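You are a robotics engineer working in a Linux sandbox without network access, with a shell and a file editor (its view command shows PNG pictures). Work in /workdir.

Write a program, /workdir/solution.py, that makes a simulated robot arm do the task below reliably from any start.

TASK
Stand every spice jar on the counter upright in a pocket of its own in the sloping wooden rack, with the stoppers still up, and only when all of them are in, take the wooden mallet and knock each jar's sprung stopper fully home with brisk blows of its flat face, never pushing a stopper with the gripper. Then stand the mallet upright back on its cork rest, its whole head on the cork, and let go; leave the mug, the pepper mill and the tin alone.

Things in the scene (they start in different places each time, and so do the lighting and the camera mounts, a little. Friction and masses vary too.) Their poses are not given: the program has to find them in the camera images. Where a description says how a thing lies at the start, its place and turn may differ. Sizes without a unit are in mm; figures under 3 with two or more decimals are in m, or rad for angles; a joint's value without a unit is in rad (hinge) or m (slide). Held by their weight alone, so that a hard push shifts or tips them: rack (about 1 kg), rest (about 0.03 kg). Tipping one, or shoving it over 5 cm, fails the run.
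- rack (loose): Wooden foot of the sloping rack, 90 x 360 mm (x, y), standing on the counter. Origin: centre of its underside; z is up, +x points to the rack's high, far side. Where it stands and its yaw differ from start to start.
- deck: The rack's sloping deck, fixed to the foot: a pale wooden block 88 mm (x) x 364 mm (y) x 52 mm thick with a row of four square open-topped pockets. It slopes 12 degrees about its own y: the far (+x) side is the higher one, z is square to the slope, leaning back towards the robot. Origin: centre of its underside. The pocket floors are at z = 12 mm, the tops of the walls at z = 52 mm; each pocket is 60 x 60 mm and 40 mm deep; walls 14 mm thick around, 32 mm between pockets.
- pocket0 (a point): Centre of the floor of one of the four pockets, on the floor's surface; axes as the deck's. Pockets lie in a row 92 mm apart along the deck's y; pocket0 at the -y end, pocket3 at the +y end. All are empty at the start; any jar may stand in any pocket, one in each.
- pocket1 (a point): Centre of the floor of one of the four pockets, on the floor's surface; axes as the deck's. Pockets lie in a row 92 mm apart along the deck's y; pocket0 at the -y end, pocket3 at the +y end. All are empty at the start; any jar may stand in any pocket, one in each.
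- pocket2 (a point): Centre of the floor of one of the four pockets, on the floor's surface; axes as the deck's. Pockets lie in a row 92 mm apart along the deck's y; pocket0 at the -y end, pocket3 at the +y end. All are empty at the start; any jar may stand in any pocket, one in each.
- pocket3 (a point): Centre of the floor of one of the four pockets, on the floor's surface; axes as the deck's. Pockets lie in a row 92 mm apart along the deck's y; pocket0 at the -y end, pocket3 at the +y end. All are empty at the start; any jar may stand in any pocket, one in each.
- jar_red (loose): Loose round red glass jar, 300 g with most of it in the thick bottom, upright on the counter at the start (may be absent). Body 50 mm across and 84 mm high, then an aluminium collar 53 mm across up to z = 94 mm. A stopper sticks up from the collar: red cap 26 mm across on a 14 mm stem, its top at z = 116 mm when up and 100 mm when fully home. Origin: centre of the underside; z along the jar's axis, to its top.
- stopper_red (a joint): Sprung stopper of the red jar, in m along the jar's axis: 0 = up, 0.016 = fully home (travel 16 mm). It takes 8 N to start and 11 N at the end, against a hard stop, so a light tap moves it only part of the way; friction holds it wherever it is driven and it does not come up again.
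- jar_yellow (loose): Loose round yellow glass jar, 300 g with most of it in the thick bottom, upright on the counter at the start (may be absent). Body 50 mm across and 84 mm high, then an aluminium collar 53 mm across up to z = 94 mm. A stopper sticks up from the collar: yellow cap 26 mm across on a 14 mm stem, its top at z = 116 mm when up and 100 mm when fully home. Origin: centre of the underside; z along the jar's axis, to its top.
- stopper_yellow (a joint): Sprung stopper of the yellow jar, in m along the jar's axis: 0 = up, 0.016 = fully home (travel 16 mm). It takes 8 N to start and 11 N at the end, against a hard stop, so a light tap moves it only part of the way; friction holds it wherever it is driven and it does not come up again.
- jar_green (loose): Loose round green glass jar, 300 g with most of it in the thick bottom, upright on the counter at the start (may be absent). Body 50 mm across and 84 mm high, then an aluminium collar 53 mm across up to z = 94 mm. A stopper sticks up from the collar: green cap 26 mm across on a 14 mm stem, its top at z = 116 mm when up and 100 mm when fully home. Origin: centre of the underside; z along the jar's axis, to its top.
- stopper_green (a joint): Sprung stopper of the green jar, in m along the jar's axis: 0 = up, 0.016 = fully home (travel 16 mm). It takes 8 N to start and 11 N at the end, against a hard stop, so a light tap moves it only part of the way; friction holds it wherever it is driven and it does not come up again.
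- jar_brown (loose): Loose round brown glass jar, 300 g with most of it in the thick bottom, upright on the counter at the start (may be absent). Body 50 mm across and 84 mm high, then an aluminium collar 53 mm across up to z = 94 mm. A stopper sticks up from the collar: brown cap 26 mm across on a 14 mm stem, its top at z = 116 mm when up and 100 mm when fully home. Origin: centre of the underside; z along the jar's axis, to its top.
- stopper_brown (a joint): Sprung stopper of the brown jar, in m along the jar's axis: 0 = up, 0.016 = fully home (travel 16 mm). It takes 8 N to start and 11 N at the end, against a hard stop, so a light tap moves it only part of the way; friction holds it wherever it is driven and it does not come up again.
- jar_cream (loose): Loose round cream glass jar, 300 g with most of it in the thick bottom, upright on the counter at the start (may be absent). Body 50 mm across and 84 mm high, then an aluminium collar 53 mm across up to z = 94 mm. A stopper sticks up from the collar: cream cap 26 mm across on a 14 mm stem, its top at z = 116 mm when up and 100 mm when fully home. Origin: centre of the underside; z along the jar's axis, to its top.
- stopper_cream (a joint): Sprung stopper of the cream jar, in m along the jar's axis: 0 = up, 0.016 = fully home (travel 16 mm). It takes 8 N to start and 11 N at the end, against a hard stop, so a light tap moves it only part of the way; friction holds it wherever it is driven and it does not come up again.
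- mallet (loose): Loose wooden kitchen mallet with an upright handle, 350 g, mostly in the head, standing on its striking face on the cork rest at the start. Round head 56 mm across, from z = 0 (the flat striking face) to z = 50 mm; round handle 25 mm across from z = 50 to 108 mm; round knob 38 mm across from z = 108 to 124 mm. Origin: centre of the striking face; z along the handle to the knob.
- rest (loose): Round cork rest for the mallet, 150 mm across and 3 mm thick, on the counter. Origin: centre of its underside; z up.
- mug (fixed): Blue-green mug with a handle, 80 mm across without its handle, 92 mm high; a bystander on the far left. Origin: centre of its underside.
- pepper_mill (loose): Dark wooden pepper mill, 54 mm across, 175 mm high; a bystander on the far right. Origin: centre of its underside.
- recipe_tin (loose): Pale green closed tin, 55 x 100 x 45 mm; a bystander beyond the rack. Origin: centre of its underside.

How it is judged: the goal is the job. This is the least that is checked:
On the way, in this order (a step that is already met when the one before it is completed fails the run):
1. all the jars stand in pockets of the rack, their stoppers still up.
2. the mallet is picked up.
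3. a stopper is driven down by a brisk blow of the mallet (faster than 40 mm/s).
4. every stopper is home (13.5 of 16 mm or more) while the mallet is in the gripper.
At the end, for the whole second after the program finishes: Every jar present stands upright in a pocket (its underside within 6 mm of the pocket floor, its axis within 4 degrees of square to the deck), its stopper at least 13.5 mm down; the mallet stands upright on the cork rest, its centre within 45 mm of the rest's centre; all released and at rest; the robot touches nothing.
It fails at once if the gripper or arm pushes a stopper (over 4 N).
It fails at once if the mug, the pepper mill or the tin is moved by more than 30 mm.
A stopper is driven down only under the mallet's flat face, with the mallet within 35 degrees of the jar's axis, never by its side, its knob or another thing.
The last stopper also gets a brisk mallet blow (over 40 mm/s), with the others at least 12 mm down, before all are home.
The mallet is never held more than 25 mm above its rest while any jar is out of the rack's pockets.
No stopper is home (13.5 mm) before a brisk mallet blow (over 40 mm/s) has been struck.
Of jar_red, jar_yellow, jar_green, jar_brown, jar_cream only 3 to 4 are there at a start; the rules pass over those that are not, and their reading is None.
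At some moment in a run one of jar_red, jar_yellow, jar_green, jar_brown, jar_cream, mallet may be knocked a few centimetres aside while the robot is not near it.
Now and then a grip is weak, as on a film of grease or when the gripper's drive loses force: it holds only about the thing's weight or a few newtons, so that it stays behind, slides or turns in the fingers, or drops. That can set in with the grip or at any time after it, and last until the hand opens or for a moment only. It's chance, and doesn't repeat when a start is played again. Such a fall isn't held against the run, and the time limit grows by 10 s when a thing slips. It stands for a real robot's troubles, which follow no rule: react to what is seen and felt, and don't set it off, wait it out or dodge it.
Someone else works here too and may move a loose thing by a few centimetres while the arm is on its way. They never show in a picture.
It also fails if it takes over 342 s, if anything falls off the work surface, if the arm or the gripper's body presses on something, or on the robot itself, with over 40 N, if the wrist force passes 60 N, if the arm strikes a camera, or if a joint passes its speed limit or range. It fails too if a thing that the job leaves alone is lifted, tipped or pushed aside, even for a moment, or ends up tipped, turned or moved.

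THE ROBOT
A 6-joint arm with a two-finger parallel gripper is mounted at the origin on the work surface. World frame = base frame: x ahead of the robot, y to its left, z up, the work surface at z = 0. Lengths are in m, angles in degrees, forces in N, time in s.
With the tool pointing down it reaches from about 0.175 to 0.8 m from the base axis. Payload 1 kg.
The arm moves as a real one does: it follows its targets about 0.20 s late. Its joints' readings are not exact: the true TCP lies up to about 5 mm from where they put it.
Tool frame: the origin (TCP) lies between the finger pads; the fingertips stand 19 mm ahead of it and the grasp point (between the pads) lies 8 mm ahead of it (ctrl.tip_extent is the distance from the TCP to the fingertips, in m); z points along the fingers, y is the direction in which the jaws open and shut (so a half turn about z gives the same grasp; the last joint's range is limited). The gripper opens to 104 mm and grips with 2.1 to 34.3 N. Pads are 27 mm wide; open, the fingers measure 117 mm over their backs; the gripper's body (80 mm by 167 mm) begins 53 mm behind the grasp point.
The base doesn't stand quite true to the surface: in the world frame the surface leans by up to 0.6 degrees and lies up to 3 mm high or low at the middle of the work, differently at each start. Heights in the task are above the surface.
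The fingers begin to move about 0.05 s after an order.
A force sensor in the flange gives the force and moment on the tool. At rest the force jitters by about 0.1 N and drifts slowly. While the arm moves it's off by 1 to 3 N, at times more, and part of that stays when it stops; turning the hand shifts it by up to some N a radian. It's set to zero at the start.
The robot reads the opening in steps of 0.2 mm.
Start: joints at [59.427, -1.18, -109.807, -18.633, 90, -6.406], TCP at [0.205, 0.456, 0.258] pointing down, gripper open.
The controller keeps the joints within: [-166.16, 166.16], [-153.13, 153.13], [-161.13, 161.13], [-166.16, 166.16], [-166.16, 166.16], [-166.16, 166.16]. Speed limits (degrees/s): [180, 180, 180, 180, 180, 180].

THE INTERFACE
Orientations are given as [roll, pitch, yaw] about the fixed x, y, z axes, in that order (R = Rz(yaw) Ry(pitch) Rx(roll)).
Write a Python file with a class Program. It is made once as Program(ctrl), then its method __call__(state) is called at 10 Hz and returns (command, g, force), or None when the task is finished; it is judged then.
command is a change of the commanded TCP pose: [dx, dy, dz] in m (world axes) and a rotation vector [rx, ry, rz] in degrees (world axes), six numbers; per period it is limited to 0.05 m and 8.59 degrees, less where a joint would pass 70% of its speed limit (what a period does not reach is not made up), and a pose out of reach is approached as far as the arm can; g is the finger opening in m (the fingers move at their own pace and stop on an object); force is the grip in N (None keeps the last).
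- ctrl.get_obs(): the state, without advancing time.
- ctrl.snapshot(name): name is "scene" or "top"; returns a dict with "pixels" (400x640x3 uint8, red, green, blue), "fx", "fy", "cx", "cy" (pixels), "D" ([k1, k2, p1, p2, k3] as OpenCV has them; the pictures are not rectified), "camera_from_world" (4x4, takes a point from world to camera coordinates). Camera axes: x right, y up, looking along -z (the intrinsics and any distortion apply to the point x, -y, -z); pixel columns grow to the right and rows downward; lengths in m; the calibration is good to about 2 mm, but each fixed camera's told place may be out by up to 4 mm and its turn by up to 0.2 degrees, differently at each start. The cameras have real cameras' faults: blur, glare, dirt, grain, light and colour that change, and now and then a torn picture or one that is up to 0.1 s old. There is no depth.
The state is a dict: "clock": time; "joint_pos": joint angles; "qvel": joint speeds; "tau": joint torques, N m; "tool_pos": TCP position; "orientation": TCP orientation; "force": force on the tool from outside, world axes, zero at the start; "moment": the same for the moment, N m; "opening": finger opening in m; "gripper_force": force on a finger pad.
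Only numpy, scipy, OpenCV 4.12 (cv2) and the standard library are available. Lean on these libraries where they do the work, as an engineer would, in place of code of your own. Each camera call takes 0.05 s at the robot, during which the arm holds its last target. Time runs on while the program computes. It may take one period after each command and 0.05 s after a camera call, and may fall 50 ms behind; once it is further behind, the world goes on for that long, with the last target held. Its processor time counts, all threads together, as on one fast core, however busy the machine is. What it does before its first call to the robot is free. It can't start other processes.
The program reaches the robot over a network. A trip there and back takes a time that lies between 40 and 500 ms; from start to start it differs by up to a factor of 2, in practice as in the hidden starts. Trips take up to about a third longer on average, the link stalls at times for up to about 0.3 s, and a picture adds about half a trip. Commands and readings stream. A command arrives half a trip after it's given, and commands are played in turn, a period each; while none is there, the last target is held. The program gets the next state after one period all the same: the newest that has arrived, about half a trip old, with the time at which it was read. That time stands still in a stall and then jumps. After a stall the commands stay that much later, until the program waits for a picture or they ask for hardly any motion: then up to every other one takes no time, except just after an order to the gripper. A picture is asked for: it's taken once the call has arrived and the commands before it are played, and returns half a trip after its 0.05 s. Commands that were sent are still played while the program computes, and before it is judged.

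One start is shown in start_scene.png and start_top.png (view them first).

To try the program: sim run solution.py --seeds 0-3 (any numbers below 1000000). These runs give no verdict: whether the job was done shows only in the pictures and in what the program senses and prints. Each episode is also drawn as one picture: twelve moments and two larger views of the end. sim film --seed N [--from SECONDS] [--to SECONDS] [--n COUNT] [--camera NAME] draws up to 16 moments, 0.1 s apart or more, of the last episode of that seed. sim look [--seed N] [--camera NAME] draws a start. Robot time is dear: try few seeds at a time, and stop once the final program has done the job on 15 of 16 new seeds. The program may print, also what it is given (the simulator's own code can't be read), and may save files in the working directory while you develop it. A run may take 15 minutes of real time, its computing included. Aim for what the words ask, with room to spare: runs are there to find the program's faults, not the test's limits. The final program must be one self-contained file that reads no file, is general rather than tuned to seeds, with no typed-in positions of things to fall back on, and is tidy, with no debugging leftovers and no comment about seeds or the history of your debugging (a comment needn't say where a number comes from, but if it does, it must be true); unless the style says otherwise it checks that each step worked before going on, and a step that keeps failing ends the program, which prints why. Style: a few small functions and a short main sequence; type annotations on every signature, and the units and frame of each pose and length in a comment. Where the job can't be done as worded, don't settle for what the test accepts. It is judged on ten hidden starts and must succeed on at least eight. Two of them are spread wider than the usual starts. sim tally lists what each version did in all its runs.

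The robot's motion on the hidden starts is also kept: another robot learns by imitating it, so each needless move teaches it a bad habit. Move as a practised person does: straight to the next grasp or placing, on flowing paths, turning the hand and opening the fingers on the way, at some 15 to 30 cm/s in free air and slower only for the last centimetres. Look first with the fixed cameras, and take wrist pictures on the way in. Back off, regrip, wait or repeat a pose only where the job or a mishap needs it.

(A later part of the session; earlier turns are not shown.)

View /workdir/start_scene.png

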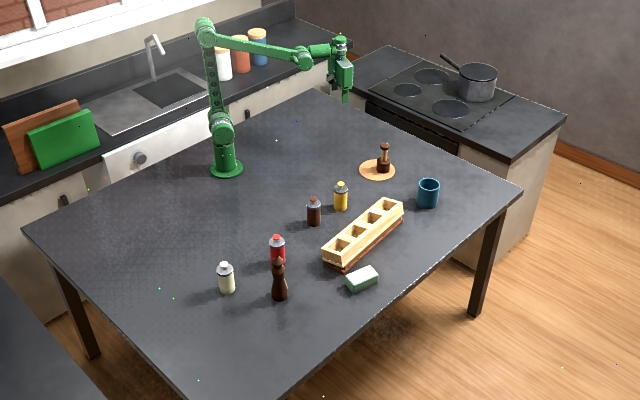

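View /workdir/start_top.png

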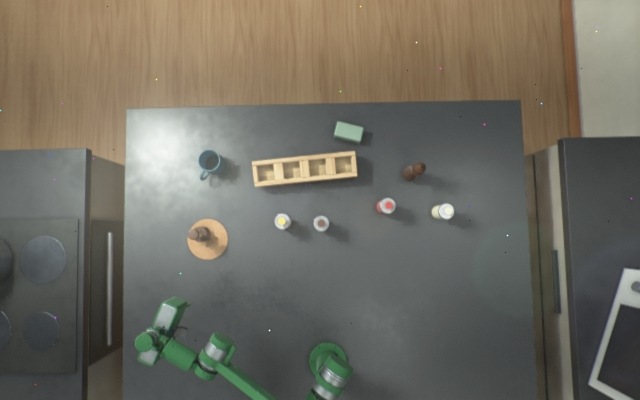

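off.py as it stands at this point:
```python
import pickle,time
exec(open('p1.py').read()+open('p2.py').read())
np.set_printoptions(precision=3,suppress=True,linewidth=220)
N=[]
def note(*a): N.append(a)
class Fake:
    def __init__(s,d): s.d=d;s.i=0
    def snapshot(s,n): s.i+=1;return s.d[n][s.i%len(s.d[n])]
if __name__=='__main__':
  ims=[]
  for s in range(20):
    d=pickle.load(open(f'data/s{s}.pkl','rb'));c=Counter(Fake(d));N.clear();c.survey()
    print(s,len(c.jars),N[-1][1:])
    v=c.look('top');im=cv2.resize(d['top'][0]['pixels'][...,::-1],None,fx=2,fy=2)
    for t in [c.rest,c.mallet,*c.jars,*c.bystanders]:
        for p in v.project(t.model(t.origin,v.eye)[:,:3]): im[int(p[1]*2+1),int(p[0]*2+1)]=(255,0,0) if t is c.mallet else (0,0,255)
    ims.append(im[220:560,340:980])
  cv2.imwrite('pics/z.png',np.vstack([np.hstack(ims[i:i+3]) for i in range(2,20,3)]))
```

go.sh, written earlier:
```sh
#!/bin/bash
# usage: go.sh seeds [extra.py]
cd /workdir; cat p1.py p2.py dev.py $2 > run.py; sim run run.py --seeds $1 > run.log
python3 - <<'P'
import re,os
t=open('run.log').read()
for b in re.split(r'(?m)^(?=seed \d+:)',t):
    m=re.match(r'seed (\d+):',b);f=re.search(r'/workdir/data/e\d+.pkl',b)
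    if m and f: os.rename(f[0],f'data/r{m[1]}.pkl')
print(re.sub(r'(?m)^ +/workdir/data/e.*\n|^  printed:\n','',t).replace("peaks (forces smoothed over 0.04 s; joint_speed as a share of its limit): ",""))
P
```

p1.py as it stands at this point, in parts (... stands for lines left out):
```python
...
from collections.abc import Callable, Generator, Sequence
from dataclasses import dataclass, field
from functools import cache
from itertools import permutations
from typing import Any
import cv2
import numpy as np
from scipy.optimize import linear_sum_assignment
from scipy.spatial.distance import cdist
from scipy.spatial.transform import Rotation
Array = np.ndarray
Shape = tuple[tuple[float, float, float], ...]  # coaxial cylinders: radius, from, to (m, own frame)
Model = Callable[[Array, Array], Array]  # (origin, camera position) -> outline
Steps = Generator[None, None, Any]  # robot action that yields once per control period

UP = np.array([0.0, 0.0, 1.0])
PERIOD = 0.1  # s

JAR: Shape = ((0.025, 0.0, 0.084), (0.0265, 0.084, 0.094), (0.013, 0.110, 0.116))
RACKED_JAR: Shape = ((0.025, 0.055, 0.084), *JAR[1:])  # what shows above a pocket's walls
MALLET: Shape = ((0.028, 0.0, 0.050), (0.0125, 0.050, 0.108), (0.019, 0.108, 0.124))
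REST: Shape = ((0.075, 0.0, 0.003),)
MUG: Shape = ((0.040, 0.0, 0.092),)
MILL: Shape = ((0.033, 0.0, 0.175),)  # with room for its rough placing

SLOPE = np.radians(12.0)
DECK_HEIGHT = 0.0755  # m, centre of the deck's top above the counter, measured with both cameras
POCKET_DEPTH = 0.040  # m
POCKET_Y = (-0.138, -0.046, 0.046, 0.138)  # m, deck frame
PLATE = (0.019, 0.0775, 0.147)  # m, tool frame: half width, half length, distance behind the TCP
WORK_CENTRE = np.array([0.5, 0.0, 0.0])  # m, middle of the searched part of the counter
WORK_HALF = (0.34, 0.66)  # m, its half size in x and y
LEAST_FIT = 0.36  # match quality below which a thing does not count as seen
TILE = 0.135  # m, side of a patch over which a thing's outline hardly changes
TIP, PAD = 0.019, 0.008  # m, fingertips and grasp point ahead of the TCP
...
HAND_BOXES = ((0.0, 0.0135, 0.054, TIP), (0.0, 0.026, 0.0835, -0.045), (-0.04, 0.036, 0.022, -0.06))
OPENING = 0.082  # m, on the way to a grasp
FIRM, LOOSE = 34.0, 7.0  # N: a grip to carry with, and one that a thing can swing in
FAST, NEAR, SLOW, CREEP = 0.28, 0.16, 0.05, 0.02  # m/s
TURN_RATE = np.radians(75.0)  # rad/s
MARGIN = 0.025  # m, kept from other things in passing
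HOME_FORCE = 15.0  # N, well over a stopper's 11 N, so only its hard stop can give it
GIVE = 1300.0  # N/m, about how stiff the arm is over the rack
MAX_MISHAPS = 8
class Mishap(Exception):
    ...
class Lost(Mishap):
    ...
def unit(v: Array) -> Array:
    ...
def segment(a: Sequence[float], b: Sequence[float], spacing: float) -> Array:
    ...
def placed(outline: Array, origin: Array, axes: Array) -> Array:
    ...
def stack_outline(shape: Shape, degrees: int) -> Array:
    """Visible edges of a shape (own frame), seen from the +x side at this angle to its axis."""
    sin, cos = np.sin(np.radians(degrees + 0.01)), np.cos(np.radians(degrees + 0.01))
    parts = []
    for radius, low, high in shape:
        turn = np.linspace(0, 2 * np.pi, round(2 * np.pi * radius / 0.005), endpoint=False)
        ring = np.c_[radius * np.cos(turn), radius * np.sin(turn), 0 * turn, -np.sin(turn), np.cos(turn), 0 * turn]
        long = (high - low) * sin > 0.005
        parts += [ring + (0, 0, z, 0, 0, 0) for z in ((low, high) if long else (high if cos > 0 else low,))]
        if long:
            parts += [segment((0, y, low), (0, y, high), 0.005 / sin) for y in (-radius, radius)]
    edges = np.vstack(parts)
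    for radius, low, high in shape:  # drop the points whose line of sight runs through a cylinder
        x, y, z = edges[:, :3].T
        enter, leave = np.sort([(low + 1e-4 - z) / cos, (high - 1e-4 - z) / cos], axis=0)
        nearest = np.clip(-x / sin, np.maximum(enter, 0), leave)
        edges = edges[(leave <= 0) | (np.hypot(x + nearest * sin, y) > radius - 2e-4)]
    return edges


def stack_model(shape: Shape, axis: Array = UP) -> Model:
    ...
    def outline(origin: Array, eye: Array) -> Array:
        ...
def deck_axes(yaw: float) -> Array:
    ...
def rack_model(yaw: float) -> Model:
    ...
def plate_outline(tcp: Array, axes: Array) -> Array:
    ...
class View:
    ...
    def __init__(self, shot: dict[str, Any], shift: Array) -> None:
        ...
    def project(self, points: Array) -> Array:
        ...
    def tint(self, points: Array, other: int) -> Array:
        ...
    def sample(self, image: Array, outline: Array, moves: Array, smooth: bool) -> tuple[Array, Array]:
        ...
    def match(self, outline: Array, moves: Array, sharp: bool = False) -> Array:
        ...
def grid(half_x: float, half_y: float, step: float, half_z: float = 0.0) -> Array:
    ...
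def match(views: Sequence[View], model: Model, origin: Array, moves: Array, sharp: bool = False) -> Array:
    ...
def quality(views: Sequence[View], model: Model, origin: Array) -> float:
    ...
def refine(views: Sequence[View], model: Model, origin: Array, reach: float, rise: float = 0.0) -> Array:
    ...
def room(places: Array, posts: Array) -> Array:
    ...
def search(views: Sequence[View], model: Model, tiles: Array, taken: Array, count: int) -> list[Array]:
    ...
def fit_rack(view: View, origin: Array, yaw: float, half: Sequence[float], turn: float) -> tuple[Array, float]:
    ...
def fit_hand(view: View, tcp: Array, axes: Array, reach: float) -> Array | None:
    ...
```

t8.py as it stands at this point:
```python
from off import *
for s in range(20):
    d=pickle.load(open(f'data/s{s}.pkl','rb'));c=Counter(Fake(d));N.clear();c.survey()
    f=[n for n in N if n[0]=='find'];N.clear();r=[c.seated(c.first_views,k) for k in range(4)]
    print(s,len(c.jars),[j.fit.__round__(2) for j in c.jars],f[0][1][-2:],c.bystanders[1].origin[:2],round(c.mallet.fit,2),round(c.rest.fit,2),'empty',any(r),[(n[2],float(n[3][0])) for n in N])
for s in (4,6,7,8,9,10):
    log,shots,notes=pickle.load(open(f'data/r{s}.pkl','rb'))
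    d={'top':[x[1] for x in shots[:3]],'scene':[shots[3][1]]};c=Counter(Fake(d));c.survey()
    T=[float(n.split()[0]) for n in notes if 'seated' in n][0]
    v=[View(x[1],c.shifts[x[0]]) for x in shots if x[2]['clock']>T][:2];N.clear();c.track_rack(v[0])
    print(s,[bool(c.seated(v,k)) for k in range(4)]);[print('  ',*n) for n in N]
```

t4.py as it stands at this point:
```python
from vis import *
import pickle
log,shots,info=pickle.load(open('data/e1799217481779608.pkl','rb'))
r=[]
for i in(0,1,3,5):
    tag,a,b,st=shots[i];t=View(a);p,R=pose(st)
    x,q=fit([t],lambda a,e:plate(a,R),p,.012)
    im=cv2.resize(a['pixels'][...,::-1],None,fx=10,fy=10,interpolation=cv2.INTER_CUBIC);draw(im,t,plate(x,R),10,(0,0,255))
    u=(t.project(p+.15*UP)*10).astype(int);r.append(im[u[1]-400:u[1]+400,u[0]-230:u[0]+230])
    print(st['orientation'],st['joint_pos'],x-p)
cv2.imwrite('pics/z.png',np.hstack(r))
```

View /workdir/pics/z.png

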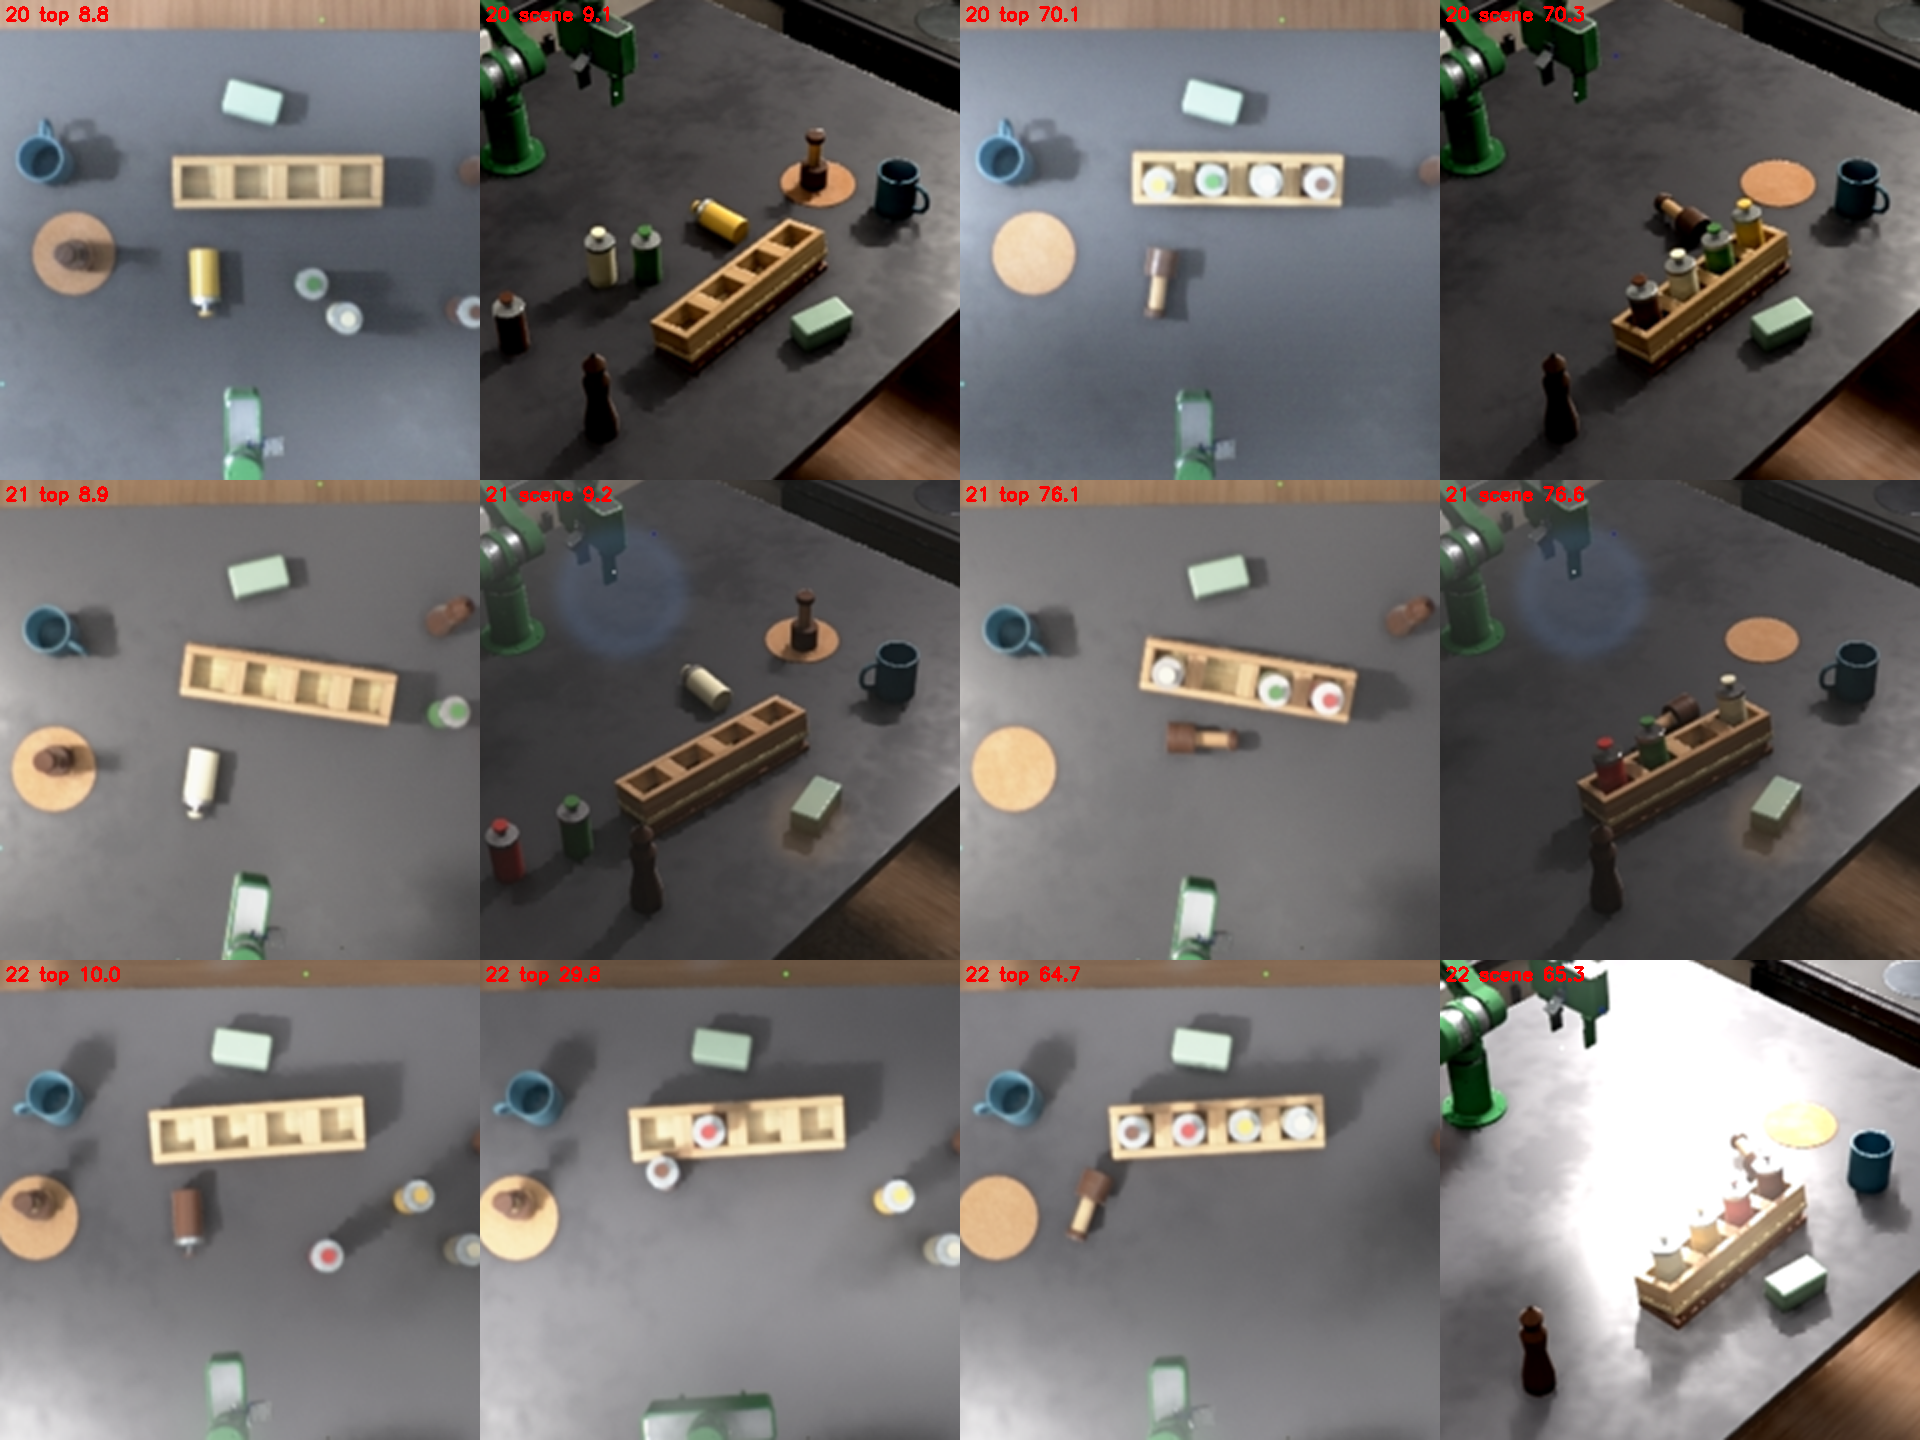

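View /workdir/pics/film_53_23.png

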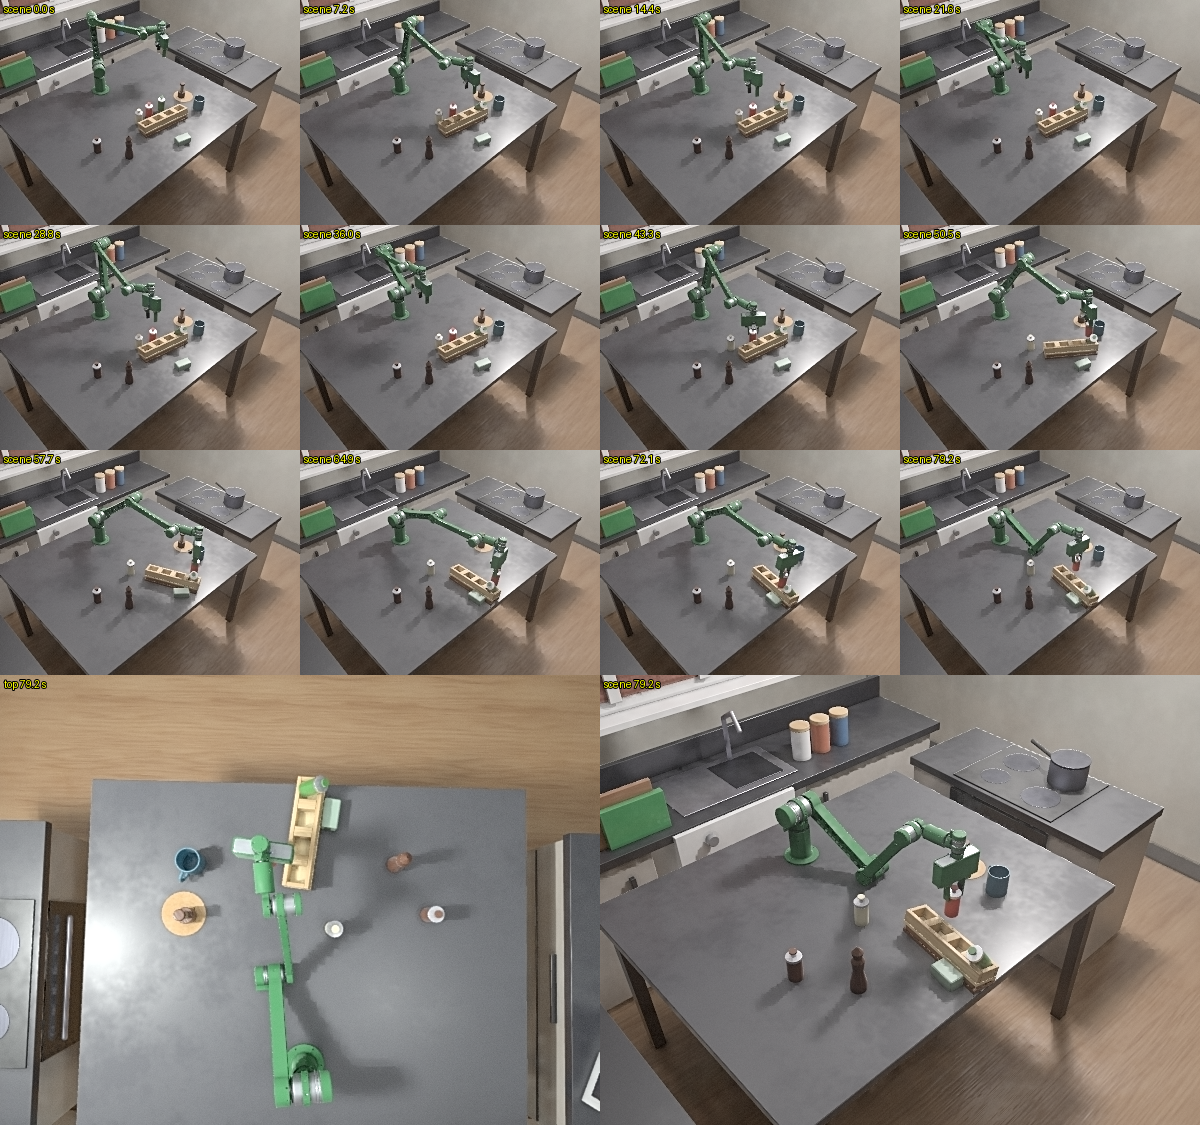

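```bash
cd /workdir; python3 - <<'E'
t=open('p1.py').read()
t=t.replace('''        turn = np.linspace(0, 2 * np.pi, round(2 * np.pi * radius / 0.005), endpoint=False)
''','''        turn = np.linspace(0, 2 * np.pi, 200)
        length = radius * turn[1] * np.cumsum(np.hypot(cos * np.sin(turn), np.cos(turn)))  # as seen
        turn = np.interp(np.arange(0.0025, length[-1], 0.005), length, turn)
''')
t=t.replace("        long = (high - low) * sin > 0.005\n","        long = (high - low) * sin > 0.007\n")
t=t.replace("(0.0265, 0.084, 0.094), (0.013, 0.110, 0.116))","(0.0265, 0.084, 0.094), (0.007, 0.094, 0.110), (0.013, 0.110, 0.116))")
t=t.replace("radius - 2e-4)]","radius - 2e-4)]")
open('p1.py','w').write(t)
E
cat > t12.py <<'E'
from off import *
ims=[]
for s,T,sh in ((20,8.6,JAR),(20,24.2,JAR),(21,8.7,JAR),(21,20.7,JAR),(22,9.8,JAR),(20,69.8,MALLET),(21,76,MALLET),(22,64.5,MALLET)):
    log,shots,notes=pickle.load(open(f'data/r{s}.pkl','rb'))
    d={'top':[x[1] for x in shots[:3]],'scene':[shots[3][1]]};c=Counter(Fake(d));c.survey()
    S=[x for x in shots if x[2]['clock']>T][:4];c.ctrl=Fake({'top':[x[1] for x in S[:3]],'scene':[S[3][1]]})
    v=c.look('top',3),c.look('scene');c.find_rack(*v);c.filled={k for k in range(4) if c.seated(v,k)}
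    c.jars=[];c.jars=[j for j in c.candidates(v,JAR,4,c.posts()) if j.fit>.6]
    if sh is MALLET:c.mallet=None
    out=[]
    for V in(v,v[:1]):
        F=[]
        for a in np.radians(np.arange(0,360,15)):
            ax=np.array([np.cos(a),np.sin(a),0]);tiles=WORK_CENTRE+grid(WORK_HALF[0]-TILE/2,WORK_HALF[1]-TILE/2,TILE)+sh[0][0]*UP
            F+=[(round(quality(V,stack_model(sh,ax),o),2),round(np.degrees(a)),o,ax) for o in search(V,stack_model(sh,ax),tiles,c.posts(),2)]
        F.sort(key=lambda f:-f[0]);b=F[0]
        flip=[f for f in F if f[3]@b[3]<0 and np.linalg.norm(f[2]+.06*f[3]-b[2]-.06*b[3])<.06][:1];far=[f for f in F if np.linalg.norm(f[2]+.06*f[3]-b[2]-.06*b[3])>.06][:1]
        print(s,T,len(V),*[f[:3] for f in[b]+flip+far])
        if len(V)==2:
          for w,x in zip(v,(S[0],S[3])):
            im=cv2.resize(x[1]['pixels'][...,::-1],None,fx=7,fy=7,interpolation=cv2.INTER_CUBIC)
            for p in w.project(stack_model(sh,b[3])(b[2],w.eye)[:,:3]): cv2.circle(im,tuple(((p+.5)*7).astype(int)),2,(255,0,255),-1)
            u=(w.project(b[2]+.06*b[3])*7).astype(int);ims.append(cv2.getRectSubPix(im,(320,320),tuple(map(float,u))))
ims+=[ims[0]*0]*2
cv2.imwrite('pics/z.png',np.vstack([np.hstack(ims[i:i+6]) for i in range(0,18,6)]))
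E
python3 t12.py
```

View /workdir/pics/z.png

```text
20 8.6 2 (0.47, 255, array([0.813, 0.07 , 0.033])) (0.36, 75, array([ 0.787, -0.014,  0.027])) (0.43, 0, array([0.451, 0.114, 0.025]))
20 8.6 1 (0.6, 255, array([0.817, 0.07 , 0.027])) (0.49, 75, array([ 0.795, -0.017,  0.021])) (0.49, 0, array([0.451, 0.114, 0.019]))
20 24.2 2 (0.47, 255, array([0.813, 0.07 , 0.033])) (0.39, 75, array([ 0.79 , -0.015,  0.033])) (0.45, 180, array([0.432, 0.104, 0.023]))
20 24.2 1 (0.6, 255, array([0.817, 0.071, 0.026])) (0.45, 75, array([ 0.794, -0.016,  0.02 ])) (0.5, 0, array([0.349, 0.104, 0.017]))
21 8.7 2 (0.52, 105, array([ 0.819, -0.03 ,  0.033])) (0.47, 285, array([0.797, 0.05 , 0.024])) (0.47, 165, array([0.498, 0.112, 0.022]))
21 8.7 1 (0.65, 105, array([ 0.823, -0.028,  0.022])) (0.51, 285, array([0.802, 0.051, 0.017])) (0.5, 165, array([0.271, 0.022, 0.02 ]))
21 20.7 2 (0.52, 105, array([ 0.819, -0.03 ,  0.033])) (0.46, 285, array([0.797, 0.05 , 0.024])) (0.47, 0, array([0.402, 0.104, 0.024]))
21 20.7 1 (0.65, 105, array([ 0.823, -0.028,  0.022])) (0.51, 285, array([0.802, 0.051, 0.017])) (0.51, 0, array([0.401, 0.104, 0.02 ]))
22 9.8 2 (0.46, 180, array([0.569, 0.145, 0.023])) (0.32, 0, array([0.487, 0.143, 0.026])) (0.46, 255, array([0.835, 0.09 , 0.033]))
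22 9.8 1 (0.59, 255, array([0.837, 0.09 , 0.026])) (0.47, 75, array([0.811, 0.001, 0.03 ])) (0.48, 180, array([0.269, 0.079, 0.024]))
20 69.8 2 (0.32, 165, array([0.534, 0.105, 0.022])) (0.24, 60, array([0.49 , 0.063, 0.023])) (0.3, 75, array([ 0.789, -0.025,  0.032]))
20 69.8 1 (0.39, 60, array([ 0.786, -0.022,  0.024])) (0.35, 165, array([0.832, 0.043, 0.024])) (0.34, 255, array([ 0.794, -0.023,  0.035]))
21 76 2 (0.41, 270, array([0.518, 0.111, 0.029])) (0.25, 75, array([0.507, 0.005, 0.033])) (0.3, 105, array([ 0.824, -0.037,  0.02 ]))
21 76 1 (0.46, 270, array([0.517, 0.111, 0.024])) (0.28, 90, array([0.515, 0.   , 0.032])) (0.36, 285, array([0.794, 0.065, 0.036]))
22 64.5 2 (0.31, 165, array([0.605, 0.238, 0.026])) (0.24, 330, array([0.505, 0.255, 0.03 ])) (0.3, 90, array([ 0.82 , -0.009,  0.022]))
22 64.5 1 (0.4, 165, array([0.604, 0.236, 0.034])) (0.27, 0, array([0.499, 0.248, 0.032])) (0.37, 75, array([ 0.813, -0.005,  0.032]))
```

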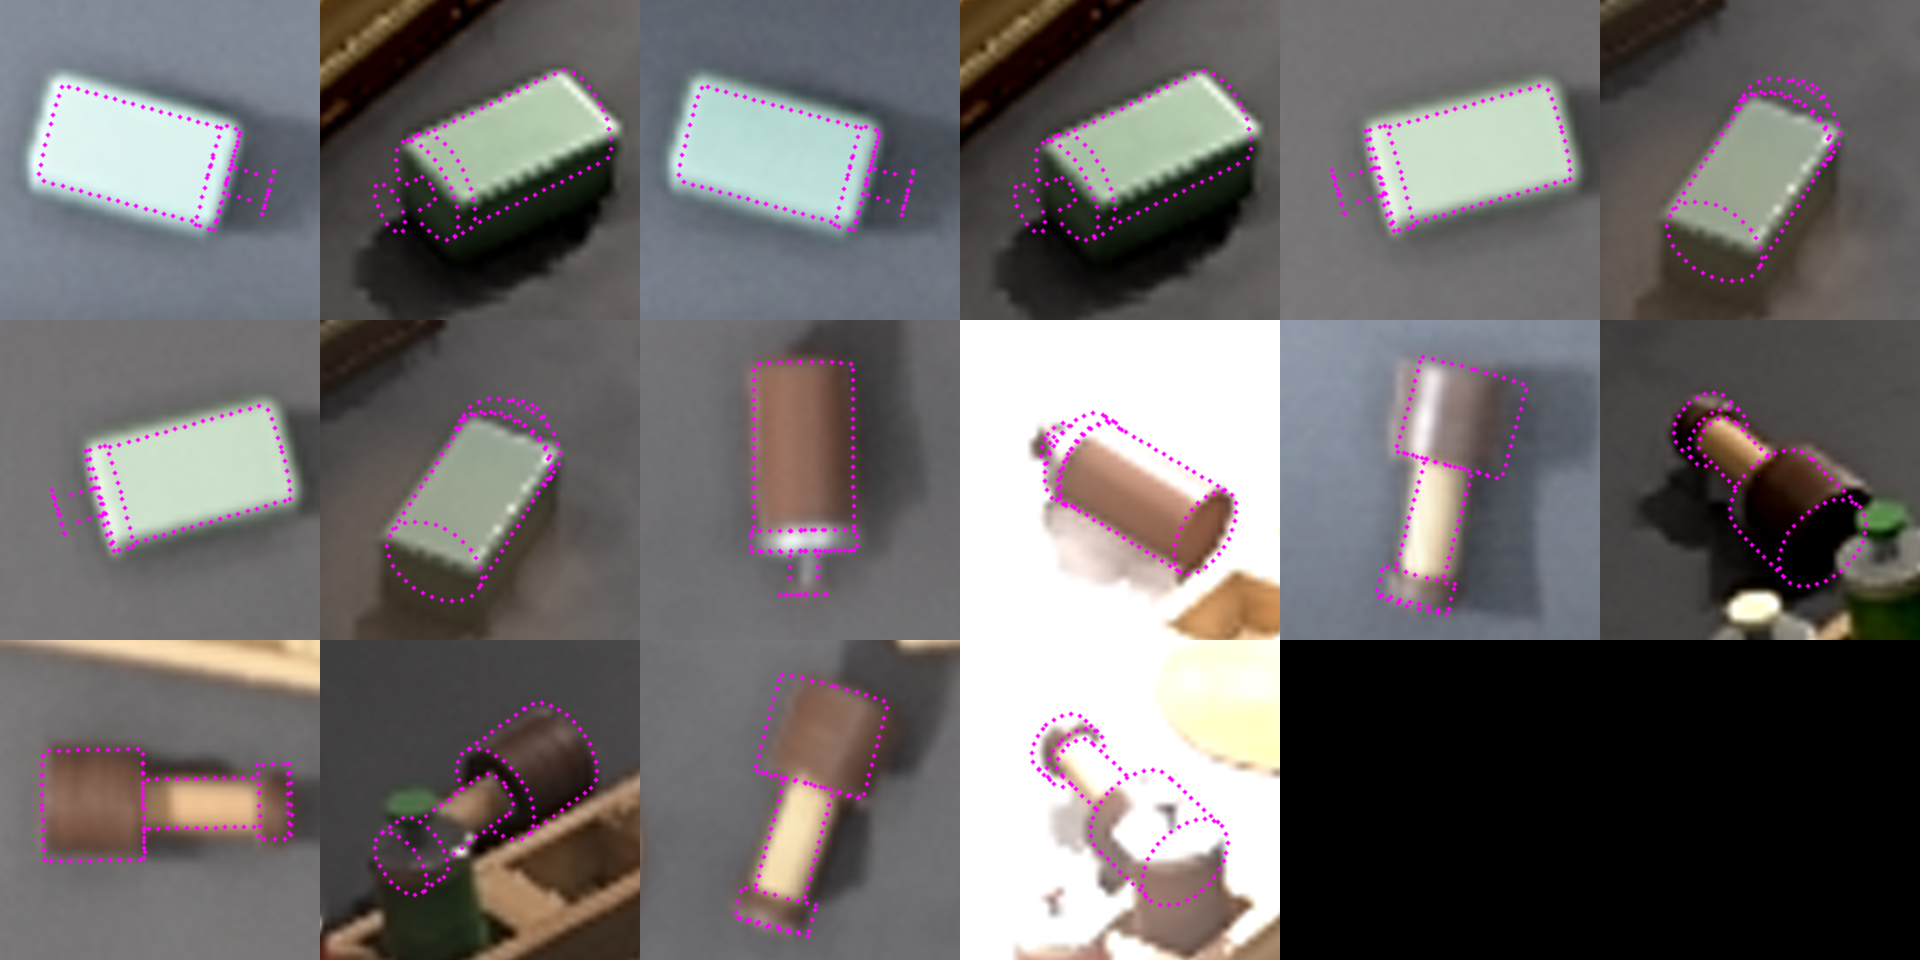

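```bash
cd /workdir; cat > t13.py <<'E'
from off import *
log,shots,notes=pickle.load(open(f'data/r22.pkl','rb'))
S=[x for x in shots if x[2]['clock']>9.8][:4];v=View(S[0][1],np.zeros(2))
E=stack_model(JAR,np.array([-1.,0,0]))(np.array([.569,.145,.023]),v.eye)
val,t=v.sample(v.broad,E,np.zeros((1,3)),False);u,w=t.T
q=(val.reshape(-1,2)*np.c_[w*w-u*u,-2*u*w]).sum(1)
im=cv2.resize(S[0][1]['pixels'][...,::-1],None,fx=16,fy=16,interpolation=cv2.INTER_CUBIC)
for p,a,tt in zip(v.project(E[:,:3]),q,t):
    p=(p+.5)*16;cv2.line(im,tuple((p-8*tt).astype(int)),tuple((p+8*tt).astype(int)),(0,int(255*max(a,0)),int(255*(1-max(a,0)))),3)
c=v.project(E[:,:3]).mean(0)*16;cv2.imwrite('pics/z.png',cv2.getRectSubPix(im,(600,800),tuple(map(float,c))));print(q.mean(),q.round(1))
E
python3 t13.py
```

View /workdir/pics/z.png

```text
0.46551013 [ 0.9  0.8  0.8  0.8  0.5 -0.1 -0.   0.   0.5  0.8  0.9  0.9  0.4  0.9  0.5  0.7  0.8  0.8  0.8  0.7  0.7  0.8  0.7  0.8  0.7  0.6  0.5  0.5  0.  -0.7 -0.4  0.   0.7  0.8  0.9  0.9  0.9  0.9  0.9  0.9  0.9  0.9  0.9
  0.9  0.8  0.8  0.8  0.6  0.9  0.9  0.4  0.  -0.5 -0.7  0.  -0.1 -0.2  0.2  0.8  0.9  1.   1.   0.7  0.4 -0.1 -0.5  0.   0.4  0.7  0.5  0.5  0.6  0.2 -0.1  0.5  0.5  0.5  0.7  0.9  0.6  0.6  0.7  0.8  1.   0.7  0.9
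 -0.2  0.9  0.9 -1.  -0.1  0.4  0.1 -0.3  0.1 -0.1 -0.2  0.6 -0.3  0.2  0.1 -0.2  0.7]
```

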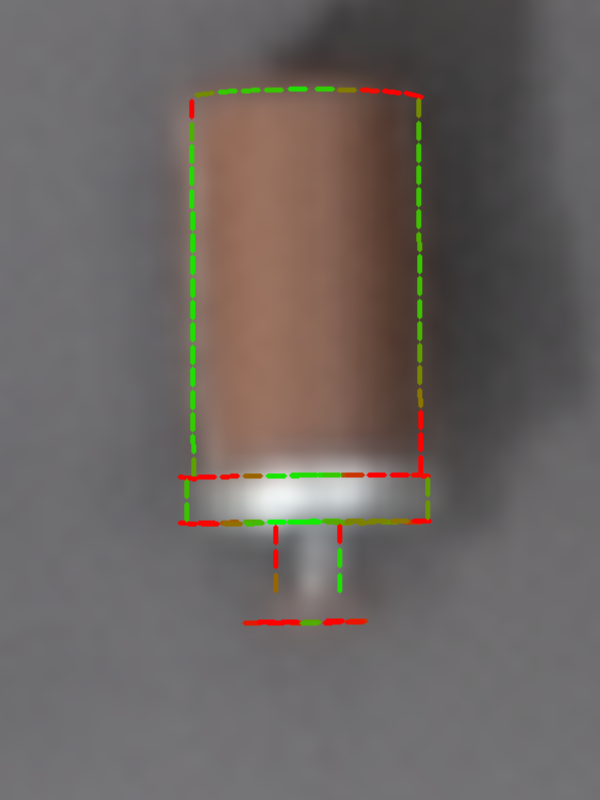

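```bash
cd /workdir && cat -n p1.py
```

```bash
cd /workdir && cat -n p2.py | sed -n 1,420p
```

```bash
cd /workdir && cat -n p2.py | sed -n '421,$p'; cat dev.py go.sh drop.py; sim tally
```

```text
     1	"""Stand the spice jars in the rack, knock their stoppers home, and put the mallet back.
     2	
     3	Lengths are in m, angles in rad, forces in N, times in s. Points and directions are in the world
     4	frame as the top camera sees it, unless a comment names another frame. Things are found by matching
     5	their outlines to the edges in the pictures. The hand is found the same way, by the pale plate on
     6	its back, so that the errors of the camera and of the joints cancel.
     7	"""
     8	from collections.abc import Callable, Generator, Sequence
     9	from dataclasses import dataclass, field
    10	from functools import cache
    11	from itertools import permutations
    12	from typing import Any
    13	
    14	import cv2
    15	import numpy as np
    16	from scipy.optimize import linear_sum_assignment
    17	from scipy.spatial.distance import cdist
    18	from scipy.spatial.transform import Rotation
    19	
    20	Array = np.ndarray
    21	Shape = tuple[tuple[float, float, float], ...]  # coaxial cylinders: radius, from, to (m, own frame)
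    22	Model = Callable[[Array, Array], Array]  # (origin, camera position) -> outline
    23	Steps = Generator[None, None, Any]  # robot action that yields once per control period
    24	
    25	UP = np.array([0.0, 0.0, 1.0])
    26	PERIOD = 0.1  # s
    27	
    28	JAR: Shape = ((0.025, 0.0, 0.084), (0.0265, 0.084, 0.094), (0.007, 0.094, 0.110), (0.013, 0.110, 0.116))
    29	RACKED_JAR: Shape = ((0.025, 0.055, 0.084), *JAR[1:])  # what shows above a pocket's walls
    30	MALLET: Shape = ((0.028, 0.0, 0.050), (0.0125, 0.050, 0.108), (0.019, 0.108, 0.124))
    31	REST: Shape = ((0.075, 0.0, 0.003),)
    32	MUG: Shape = ((0.040, 0.0, 0.092),)
    33	MILL: Shape = ((0.033, 0.0, 0.175),)  # with room for its rough placing
    34	
    35	SLOPE = np.radians(12.0)
    36	DECK_HEIGHT = 0.0755  # m, centre of the deck's top above the counter, measured with both cameras
    37	POCKET_DEPTH = 0.040  # m
    38	POCKET_Y = (-0.138, -0.046, 0.046, 0.138)  # m, deck frame
    39	PLATE = (0.019, 0.0775, 0.147)  # m, tool frame: half width, half length, distance behind the TCP
    40	WORK_CENTRE = np.array([0.5, 0.0, 0.0])  # m, middle of the searched part of the counter
    41	WORK_HALF = (0.34, 0.66)  # m, its half size in x and y
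    42	LEAST_FIT = 0.36  # match quality below which a thing does not count as seen
    43	TILE = 0.135  # m, side of a patch over which a thing's outline hardly changes
    44	
    45	TIP, PAD = 0.019, 0.008  # m, fingertips and grasp point ahead of the TCP
    46	# Boxes around fingers, body and wrist camera (m, tool frame): centre x, half x, half y, lowest z.
    47	HAND_BOXES = ((0.0, 0.0135, 0.054, TIP), (0.0, 0.026, 0.0835, -0.045), (-0.04, 0.036, 0.022, -0.06))
    48	OPENING = 0.082  # m, on the way to a grasp
    49	FIRM, LOOSE = 34.0, 7.0  # N: a grip to carry with, and one that a thing can swing in
    50	FAST, NEAR, SLOW, CREEP = 0.28, 0.16, 0.05, 0.02  # m/s
    51	TURN_RATE = np.radians(75.0)  # rad/s
    52	MARGIN = 0.025  # m, kept from other things in passing
    53	HOME_FORCE = 15.0  # N, well over a stopper's 11 N, so only its hard stop can give it
    54	GIVE = 1300.0  # N/m, about how stiff the arm is over the rack
    55	LEVER = 0.23  # m, from the force sensor to a held jar's underside
    56	MAX_MISHAPS = 10
    57	
    58	
    59	class Mishap(Exception):
    60	    """A step did not work; the text says what was seen or felt."""
    61	
    62	
    63	class Lost(Mishap):
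    64	    """A mishap after which things have to be found afresh."""
    65	
    66	
    67	# ---------------------------------------------------------------- outlines
    68	# An outline is an N x 6 array: points (m, world) and the unit tangents there.
    69	
    70	def unit(v: Array) -> Array:
    71	    return v / np.maximum(np.linalg.norm(v, axis=-1, keepdims=True), 1e-12)
    72	
    73	
    74	def segment(a: Sequence[float], b: Sequence[float], spacing: float) -> Array:
    75	    """Outline of the straight edge from a to b."""
    76	    span = np.subtract(b, a)
    77	    count = max(1, round(np.linalg.norm(span) / spacing))
    78	    return np.hstack([a + span * (np.arange(count)[:, None] + 0.5) / count, np.tile(unit(span), (count, 1))])
    79	
    80	
    81	def placed(outline: Array, origin: Array, axes: Array) -> Array:
    82	    """An outline taken from a thing's own frame to the world."""
    83	    return np.hstack([outline[:, :3] @ axes.T + origin, outline[:, 3:] @ axes.T])
    84	
    85	
    86	@cache
    87	def stack_outline(shape: Shape, degrees: int) -> Array:
    88	    """Visible edges of a shape (own frame), seen from the +x side at this angle to its axis."""
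    89	    sin, cos = np.sin(np.radians(degrees + 0.01)), np.cos(np.radians(degrees + 0.01))
    90	    parts = []
    91	    for radius, low, high in shape:
    92	        turn = np.linspace(0, 2 * np.pi, 200)
    93	        length = radius * turn[1] * np.cumsum(np.hypot(cos * np.sin(turn), np.cos(turn)))  # as seen
    94	        turn = np.interp(np.arange(0.0025, length[-1], 0.005), length, turn)
    95	        ring = np.c_[radius * np.cos(turn), radius * np.sin(turn), 0 * turn, -np.sin(turn), np.cos(turn), 0 * turn]
    96	        long = (high - low) * sin > 0.007
    97	        parts += [ring + (0, 0, z, 0, 0, 0) for z in ((low, high) if long else (high if cos > 0 else low,))]
    98	        if long:
    99	            parts += [segment((0, y, low), (0, y, high), 0.005 / sin) for y in (-radius, radius)]
   100	    edges = np.vstack(parts)
   101	    for radius, low, high in shape:  # drop the points whose line of sight runs through a cylinder
   102	        x, y, z = edges[:, :3].T
   103	        enter, leave = np.sort([(low + 1e-4 - z) / cos, (high - 1e-4 - z) / cos], axis=0)
   104	        nearest = np.clip(-x / sin, np.maximum(enter, 0), leave)
   105	        edges = edges[(leave <= 0) | (np.hypot(x + nearest * sin, y) > radius - 2e-4)]
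   106	    return edges
   107	
   108	
   109	def stack_model(shape: Shape, axis: Array = UP) -> Model:
   110	    """Model of a round thing; its origin is the centre of its underside."""
   111	    def outline(origin: Array, eye: Array) -> Array:
   112	        sight = unit(eye - origin)
   113	        front = unit(sight - (sight @ axis) * axis)
   114	        edges = stack_outline(shape, round(np.degrees(np.arccos(np.clip(sight @ axis, -1, 1)))))
   115	        return placed(edges, origin, np.c_[front, np.cross(axis, front), axis])
   116	    return outline
   117	
   118	
   119	def deck_axes(yaw: float) -> Array:
   120	    """The deck's x, y and z as columns, in the world."""
   121	    return Rotation.from_euler("yz", [-SLOPE, yaw]).as_matrix()
   122	
   123	
   124	def rack_model(yaw: float) -> Model:
   125	    """Model of the deck's top and the pockets' rims; its origin is the centre of that top."""
   126	    parts = []
   127	    for y, half_x, half_y in [(0.0, 0.044, 0.182)] + [(y, 0.03, 0.03) for y in POCKET_Y]:
   128	        corners = [(i * half_x, y + j * half_y, 0.0) for i, j in ((-1, -1), (1, -1), (1, 1), (-1, 1))]
   129	        parts += [segment(corners[k - 1], corners[k], 0.01) for k in range(4)]
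   130	    edges, axes = np.vstack(parts), deck_axes(yaw)
   131	    return lambda origin, eye: placed(edges, origin, axes)
   132	
   133	
   134	def plate_outline(tcp: Array, axes: Array) -> Array:
   135	    """Both ends of the plate on the hand's back, running anticlockwise as seen from above."""
   136	    width, length, behind = PLATE
   137	    parts = []
   138	    for side in (-1, 1):
   139	        corners = [(side * x, side * y, -behind) for x, y in
   140	                   ((-width, 0.04), (-width, length), (width, length), (width, 0.04))]
   141	        parts += [segment(a, b, 0.002) for a, b in zip(corners, corners[1:])]
   142	    return placed(np.vstack(parts), tcp, axes)
   143	
   144	
   145	# ---------------------------------------------------------------- pictures
   146	
   147	class View:
   148	    """One picture with its camera model and its edges."""
   149	
   150	    def __init__(self, shot: dict[str, Any], shift: Array) -> None:
   151	        """shift (pixels) corrects the camera's told pose."""
   152	        self.focal = np.array([shot["fx"], shot["fy"]])
   153	        self.centre = np.array([shot["cx"], shot["cy"]]) + shift
   154	        self.distortion = shot["D"]
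   155	        to_camera = np.diag([1.0, -1.0, -1.0]) @ np.asarray(shot["camera_from_world"])[:3]
   156	        self.axes = to_camera[:, :3]
   157	        self.eye = -self.axes.T @ to_camera[:, 3]
   158	        self.colour = cv2.GaussianBlur(shot["pixels"].astype(np.float32), (0, 0), 0.7)
   159	        self.dx = cv2.Sobel(self.colour, -1, 1, 0, scale=1 / 8)
   160	        self.dy = cv2.Sobel(self.colour, -1, 0, 1, scale=1 / 8)
   161	        xx, yy, xy = (cv2.transform(a * b, np.ones((1, 3))) for a, b in
   162	                      ((self.dx, self.dx), (self.dy, self.dy), (self.dx, self.dy)))
   163	        noise = 4 * np.median((xx + yy)[::4, ::4]) + 12
   164	        # Edge directions as doubled angles. `broad` ignores contrast, `sharp` peaks on the edge.
   165	        energy = xx + yy + noise
   166	        self.broad = cv2.merge([(xx - yy) / energy, 2 * xy / energy])
   167	        self.sharp = self.broad * ((energy / noise) ** 0.35)[..., None]
   168	
   169	    def project(self, points: Array) -> Array:
   170	        """Pixel positions (column, row) of world points."""
   171	        local = (points - self.eye) @ self.axes.T
   172	        flat = local[..., :2] / local[..., 2:]
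   173	        k1, k2, p1, p2, k3 = self.distortion
   174	        r2 = np.sum(flat * flat, axis=-1, keepdims=True)
   175	        skew = np.array([p2, p1])
   176	        bent = flat * (1 + r2 * (k1 + r2 * (k2 + r2 * k3)) + 2 * (flat @ skew)[..., None]) + r2 * skew
   177	        return bent * self.focal + self.centre
   178	
   179	    def tint(self, points: Array, other: int) -> Array:
   180	        """Red against green (other = 1) or blue (2) at world points (... x N x 3); 0 on grey."""
   181	        colour = cv2.remap(self.colour, self.project(points).astype(np.float32), None, cv2.INTER_LINEAR)
   182	        return (colour[..., 0] - colour[..., other]) / (colour[..., 0] + colour[..., other] + 20)
   183	
   184	    def sample(self, image: Array, outline: Array, moves: Array, smooth: bool) -> tuple[Array, Array]:
   185	        """An image's values along the outline for each move (m, world), and the tangents in it."""
   186	        points = outline[:, :3]
   187	        pixels = self.project(points)
   188	        tangents = unit(self.project(points + 0.001 * outline[:, 3:]) - pixels)
   189	        middle = points.mean(axis=0)
   190	        shifts = self.project(middle + moves) - self.project(middle)
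   191	        columns, rows = (np.add.outer(shifts[:, i].astype(np.float32), pixels[:, i].astype(np.float32)) for i in (0, 1))
   192	        values = cv2.remap(image, columns, rows, cv2.INTER_CUBIC if smooth else cv2.INTER_LINEAR)
   193	        return values.reshape(len(moves), -1), tangents.astype(np.float32)
   194	
   195	    def match(self, outline: Array, moves: Array, sharp: bool = False) -> Array:
   196	        """How well the edges agree with the outline after each move; at most 1 unless sharp."""
   197	        values, tangents = self.sample(self.sharp if sharp else self.broad, outline, moves, sharp)
   198	        u, v = tangents.T
   199	        return values @ np.c_[v * v - u * u, -2 * u * v].ravel() / len(outline)
   200	
   201	
   202	def grid(half_x: float, half_y: float, step: float, half_z: float = 0.0) -> Array:
   203	    """Moves (m, world) that fill a box around zero."""
   204	    ticks = [np.arange(-round(half / step), round(half / step) + 1) * step for half in (half_x, half_y, half_z)]
   205	    return np.stack(np.meshgrid(*ticks), axis=-1).reshape(-1, 3)
   206	
   207	
   208	def match(views: Sequence[View], model: Model, origin: Array, moves: Array, sharp: bool = False) -> Array:
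   209	    return np.mean([view.match(model(origin, view.eye), moves, sharp) for view in views], axis=0)
   210	
   211	
   212	def quality(views: Sequence[View], model: Model, origin: Array) -> float:
   213	    return float(match(views, model, origin, np.zeros((1, 3)))[0])
   214	
   215	
   216	def refine(views: Sequence[View], model: Model, origin: Array, reach: float, rise: float = 0.0) -> Array:
   217	    """The best origin within about `reach` sideways and `rise` in height of the given one."""
   218	    for moves, sharp in ((grid(reach, reach, 0.003, rise), False),
   219	                         (grid(0.003, 0.003, 0.001, rise / 3), True), (grid(0.001, 0.001, 0.00033), True)):
   220	        origin = origin + moves[match(views, model, origin, moves, sharp).argmax()]
   221	    return origin
   222	
   223	
   224	def room(places: Array, posts: Array) -> Array:
   225	    """Sideways distance (m) from each place to the nearest post."""
   226	    return np.min(cdist(places[:, :2], posts[:, :2]) - posts[:, 2], axis=1)
   227	
   228	
   229	def search(views: Sequence[View], model: Model, tiles: Array, taken: Array, count: int) -> list[Array]:
   230	    """Origins of the best few separate matches within the tiles, clear of the taken posts."""
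   231	    tile = grid(TILE / 2, TILE / 2, 0.005)
   232	    places = (tiles[:, None] + tile).reshape(-1, 3)
   233	    scores = np.concatenate([match(views, model, centre, tile) for centre in tiles])
   234	    scores[room(places, taken) < 0.015] = -1
   235	    found = []
   236	    for _ in range(count):
   237	        found.append(refine(views, model, places[scores.argmax()], 0.006, 0.006))
   238	        scores[np.linalg.norm(places - found[-1], axis=1) < 0.045] = -1
   239	    return found
   240	
   241	
   242	def fit_rack(view: View, origin: Array, yaw: float, half: Sequence[float], turn: float) -> tuple[Array, float]:
   243	    """The deck's best origin and yaw within `half` (x, y) and `turn` of the given ones."""
   244	    degree = np.radians(1.0)
   245	    for moves, span, step, sharp in ((grid(*half, 0.006), turn, 3 * degree, False),
   246	                                     (grid(0.006, 0.006, 0.002), 2 * degree, degree, False),
   247	                                     (grid(0.002, 0.002, 0.0005), 0.75 * degree, 0.25 * degree, True)):
   248	        yaws = yaw + step * np.arange(-round(span / step), round(span / step) + 1)
   249	        scores = np.array([match([view], rack_model(each), origin, moves, sharp) for each in yaws])
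   250	        best_yaw, best_move = np.unravel_index(scores.argmax(), scores.shape)
   251	        origin, yaw = origin + moves[best_move], float(yaws[best_yaw])
   252	    return origin, yaw
   253	
   254	
   255	def fit_hand(view: View, tcp: Array, axes: Array, reach: float) -> Array | None:
   256	    """Where the TCP is seen, within about `reach` of the expected place; None if the plate doesn't show."""
   257	    paleness = np.array([[1.0, -1.65, 1.0]])  # high on the plate, low on its green rim, little swayed by glints
   258	    slope = cv2.merge([cv2.transform(view.dx, paleness), cv2.transform(view.dy, paleness)])
   259	    moves = grid(reach, reach, 0.0005)
   260	    values, tangents = view.sample(slope, plate_outline(tcp, axes), moves, True)
   261	    inward = np.einsum("mnk,nk->mn", values.reshape(len(moves), -1, 2), tangents[:, ::-1] * np.float32([1, -1]))
   262	    scores = inward.clip(0).mean(axis=1) * (1 - 0.15 * np.sum(moves ** 2, axis=1) / reach ** 2)
   263	    move = moves[scores.argmax()]
   264	    note("plate", round(scores.max(), 1))
   265	    return tcp + move if scores.max() > 2.5 and np.abs(move).max() < reach - 0.0002 else None
```

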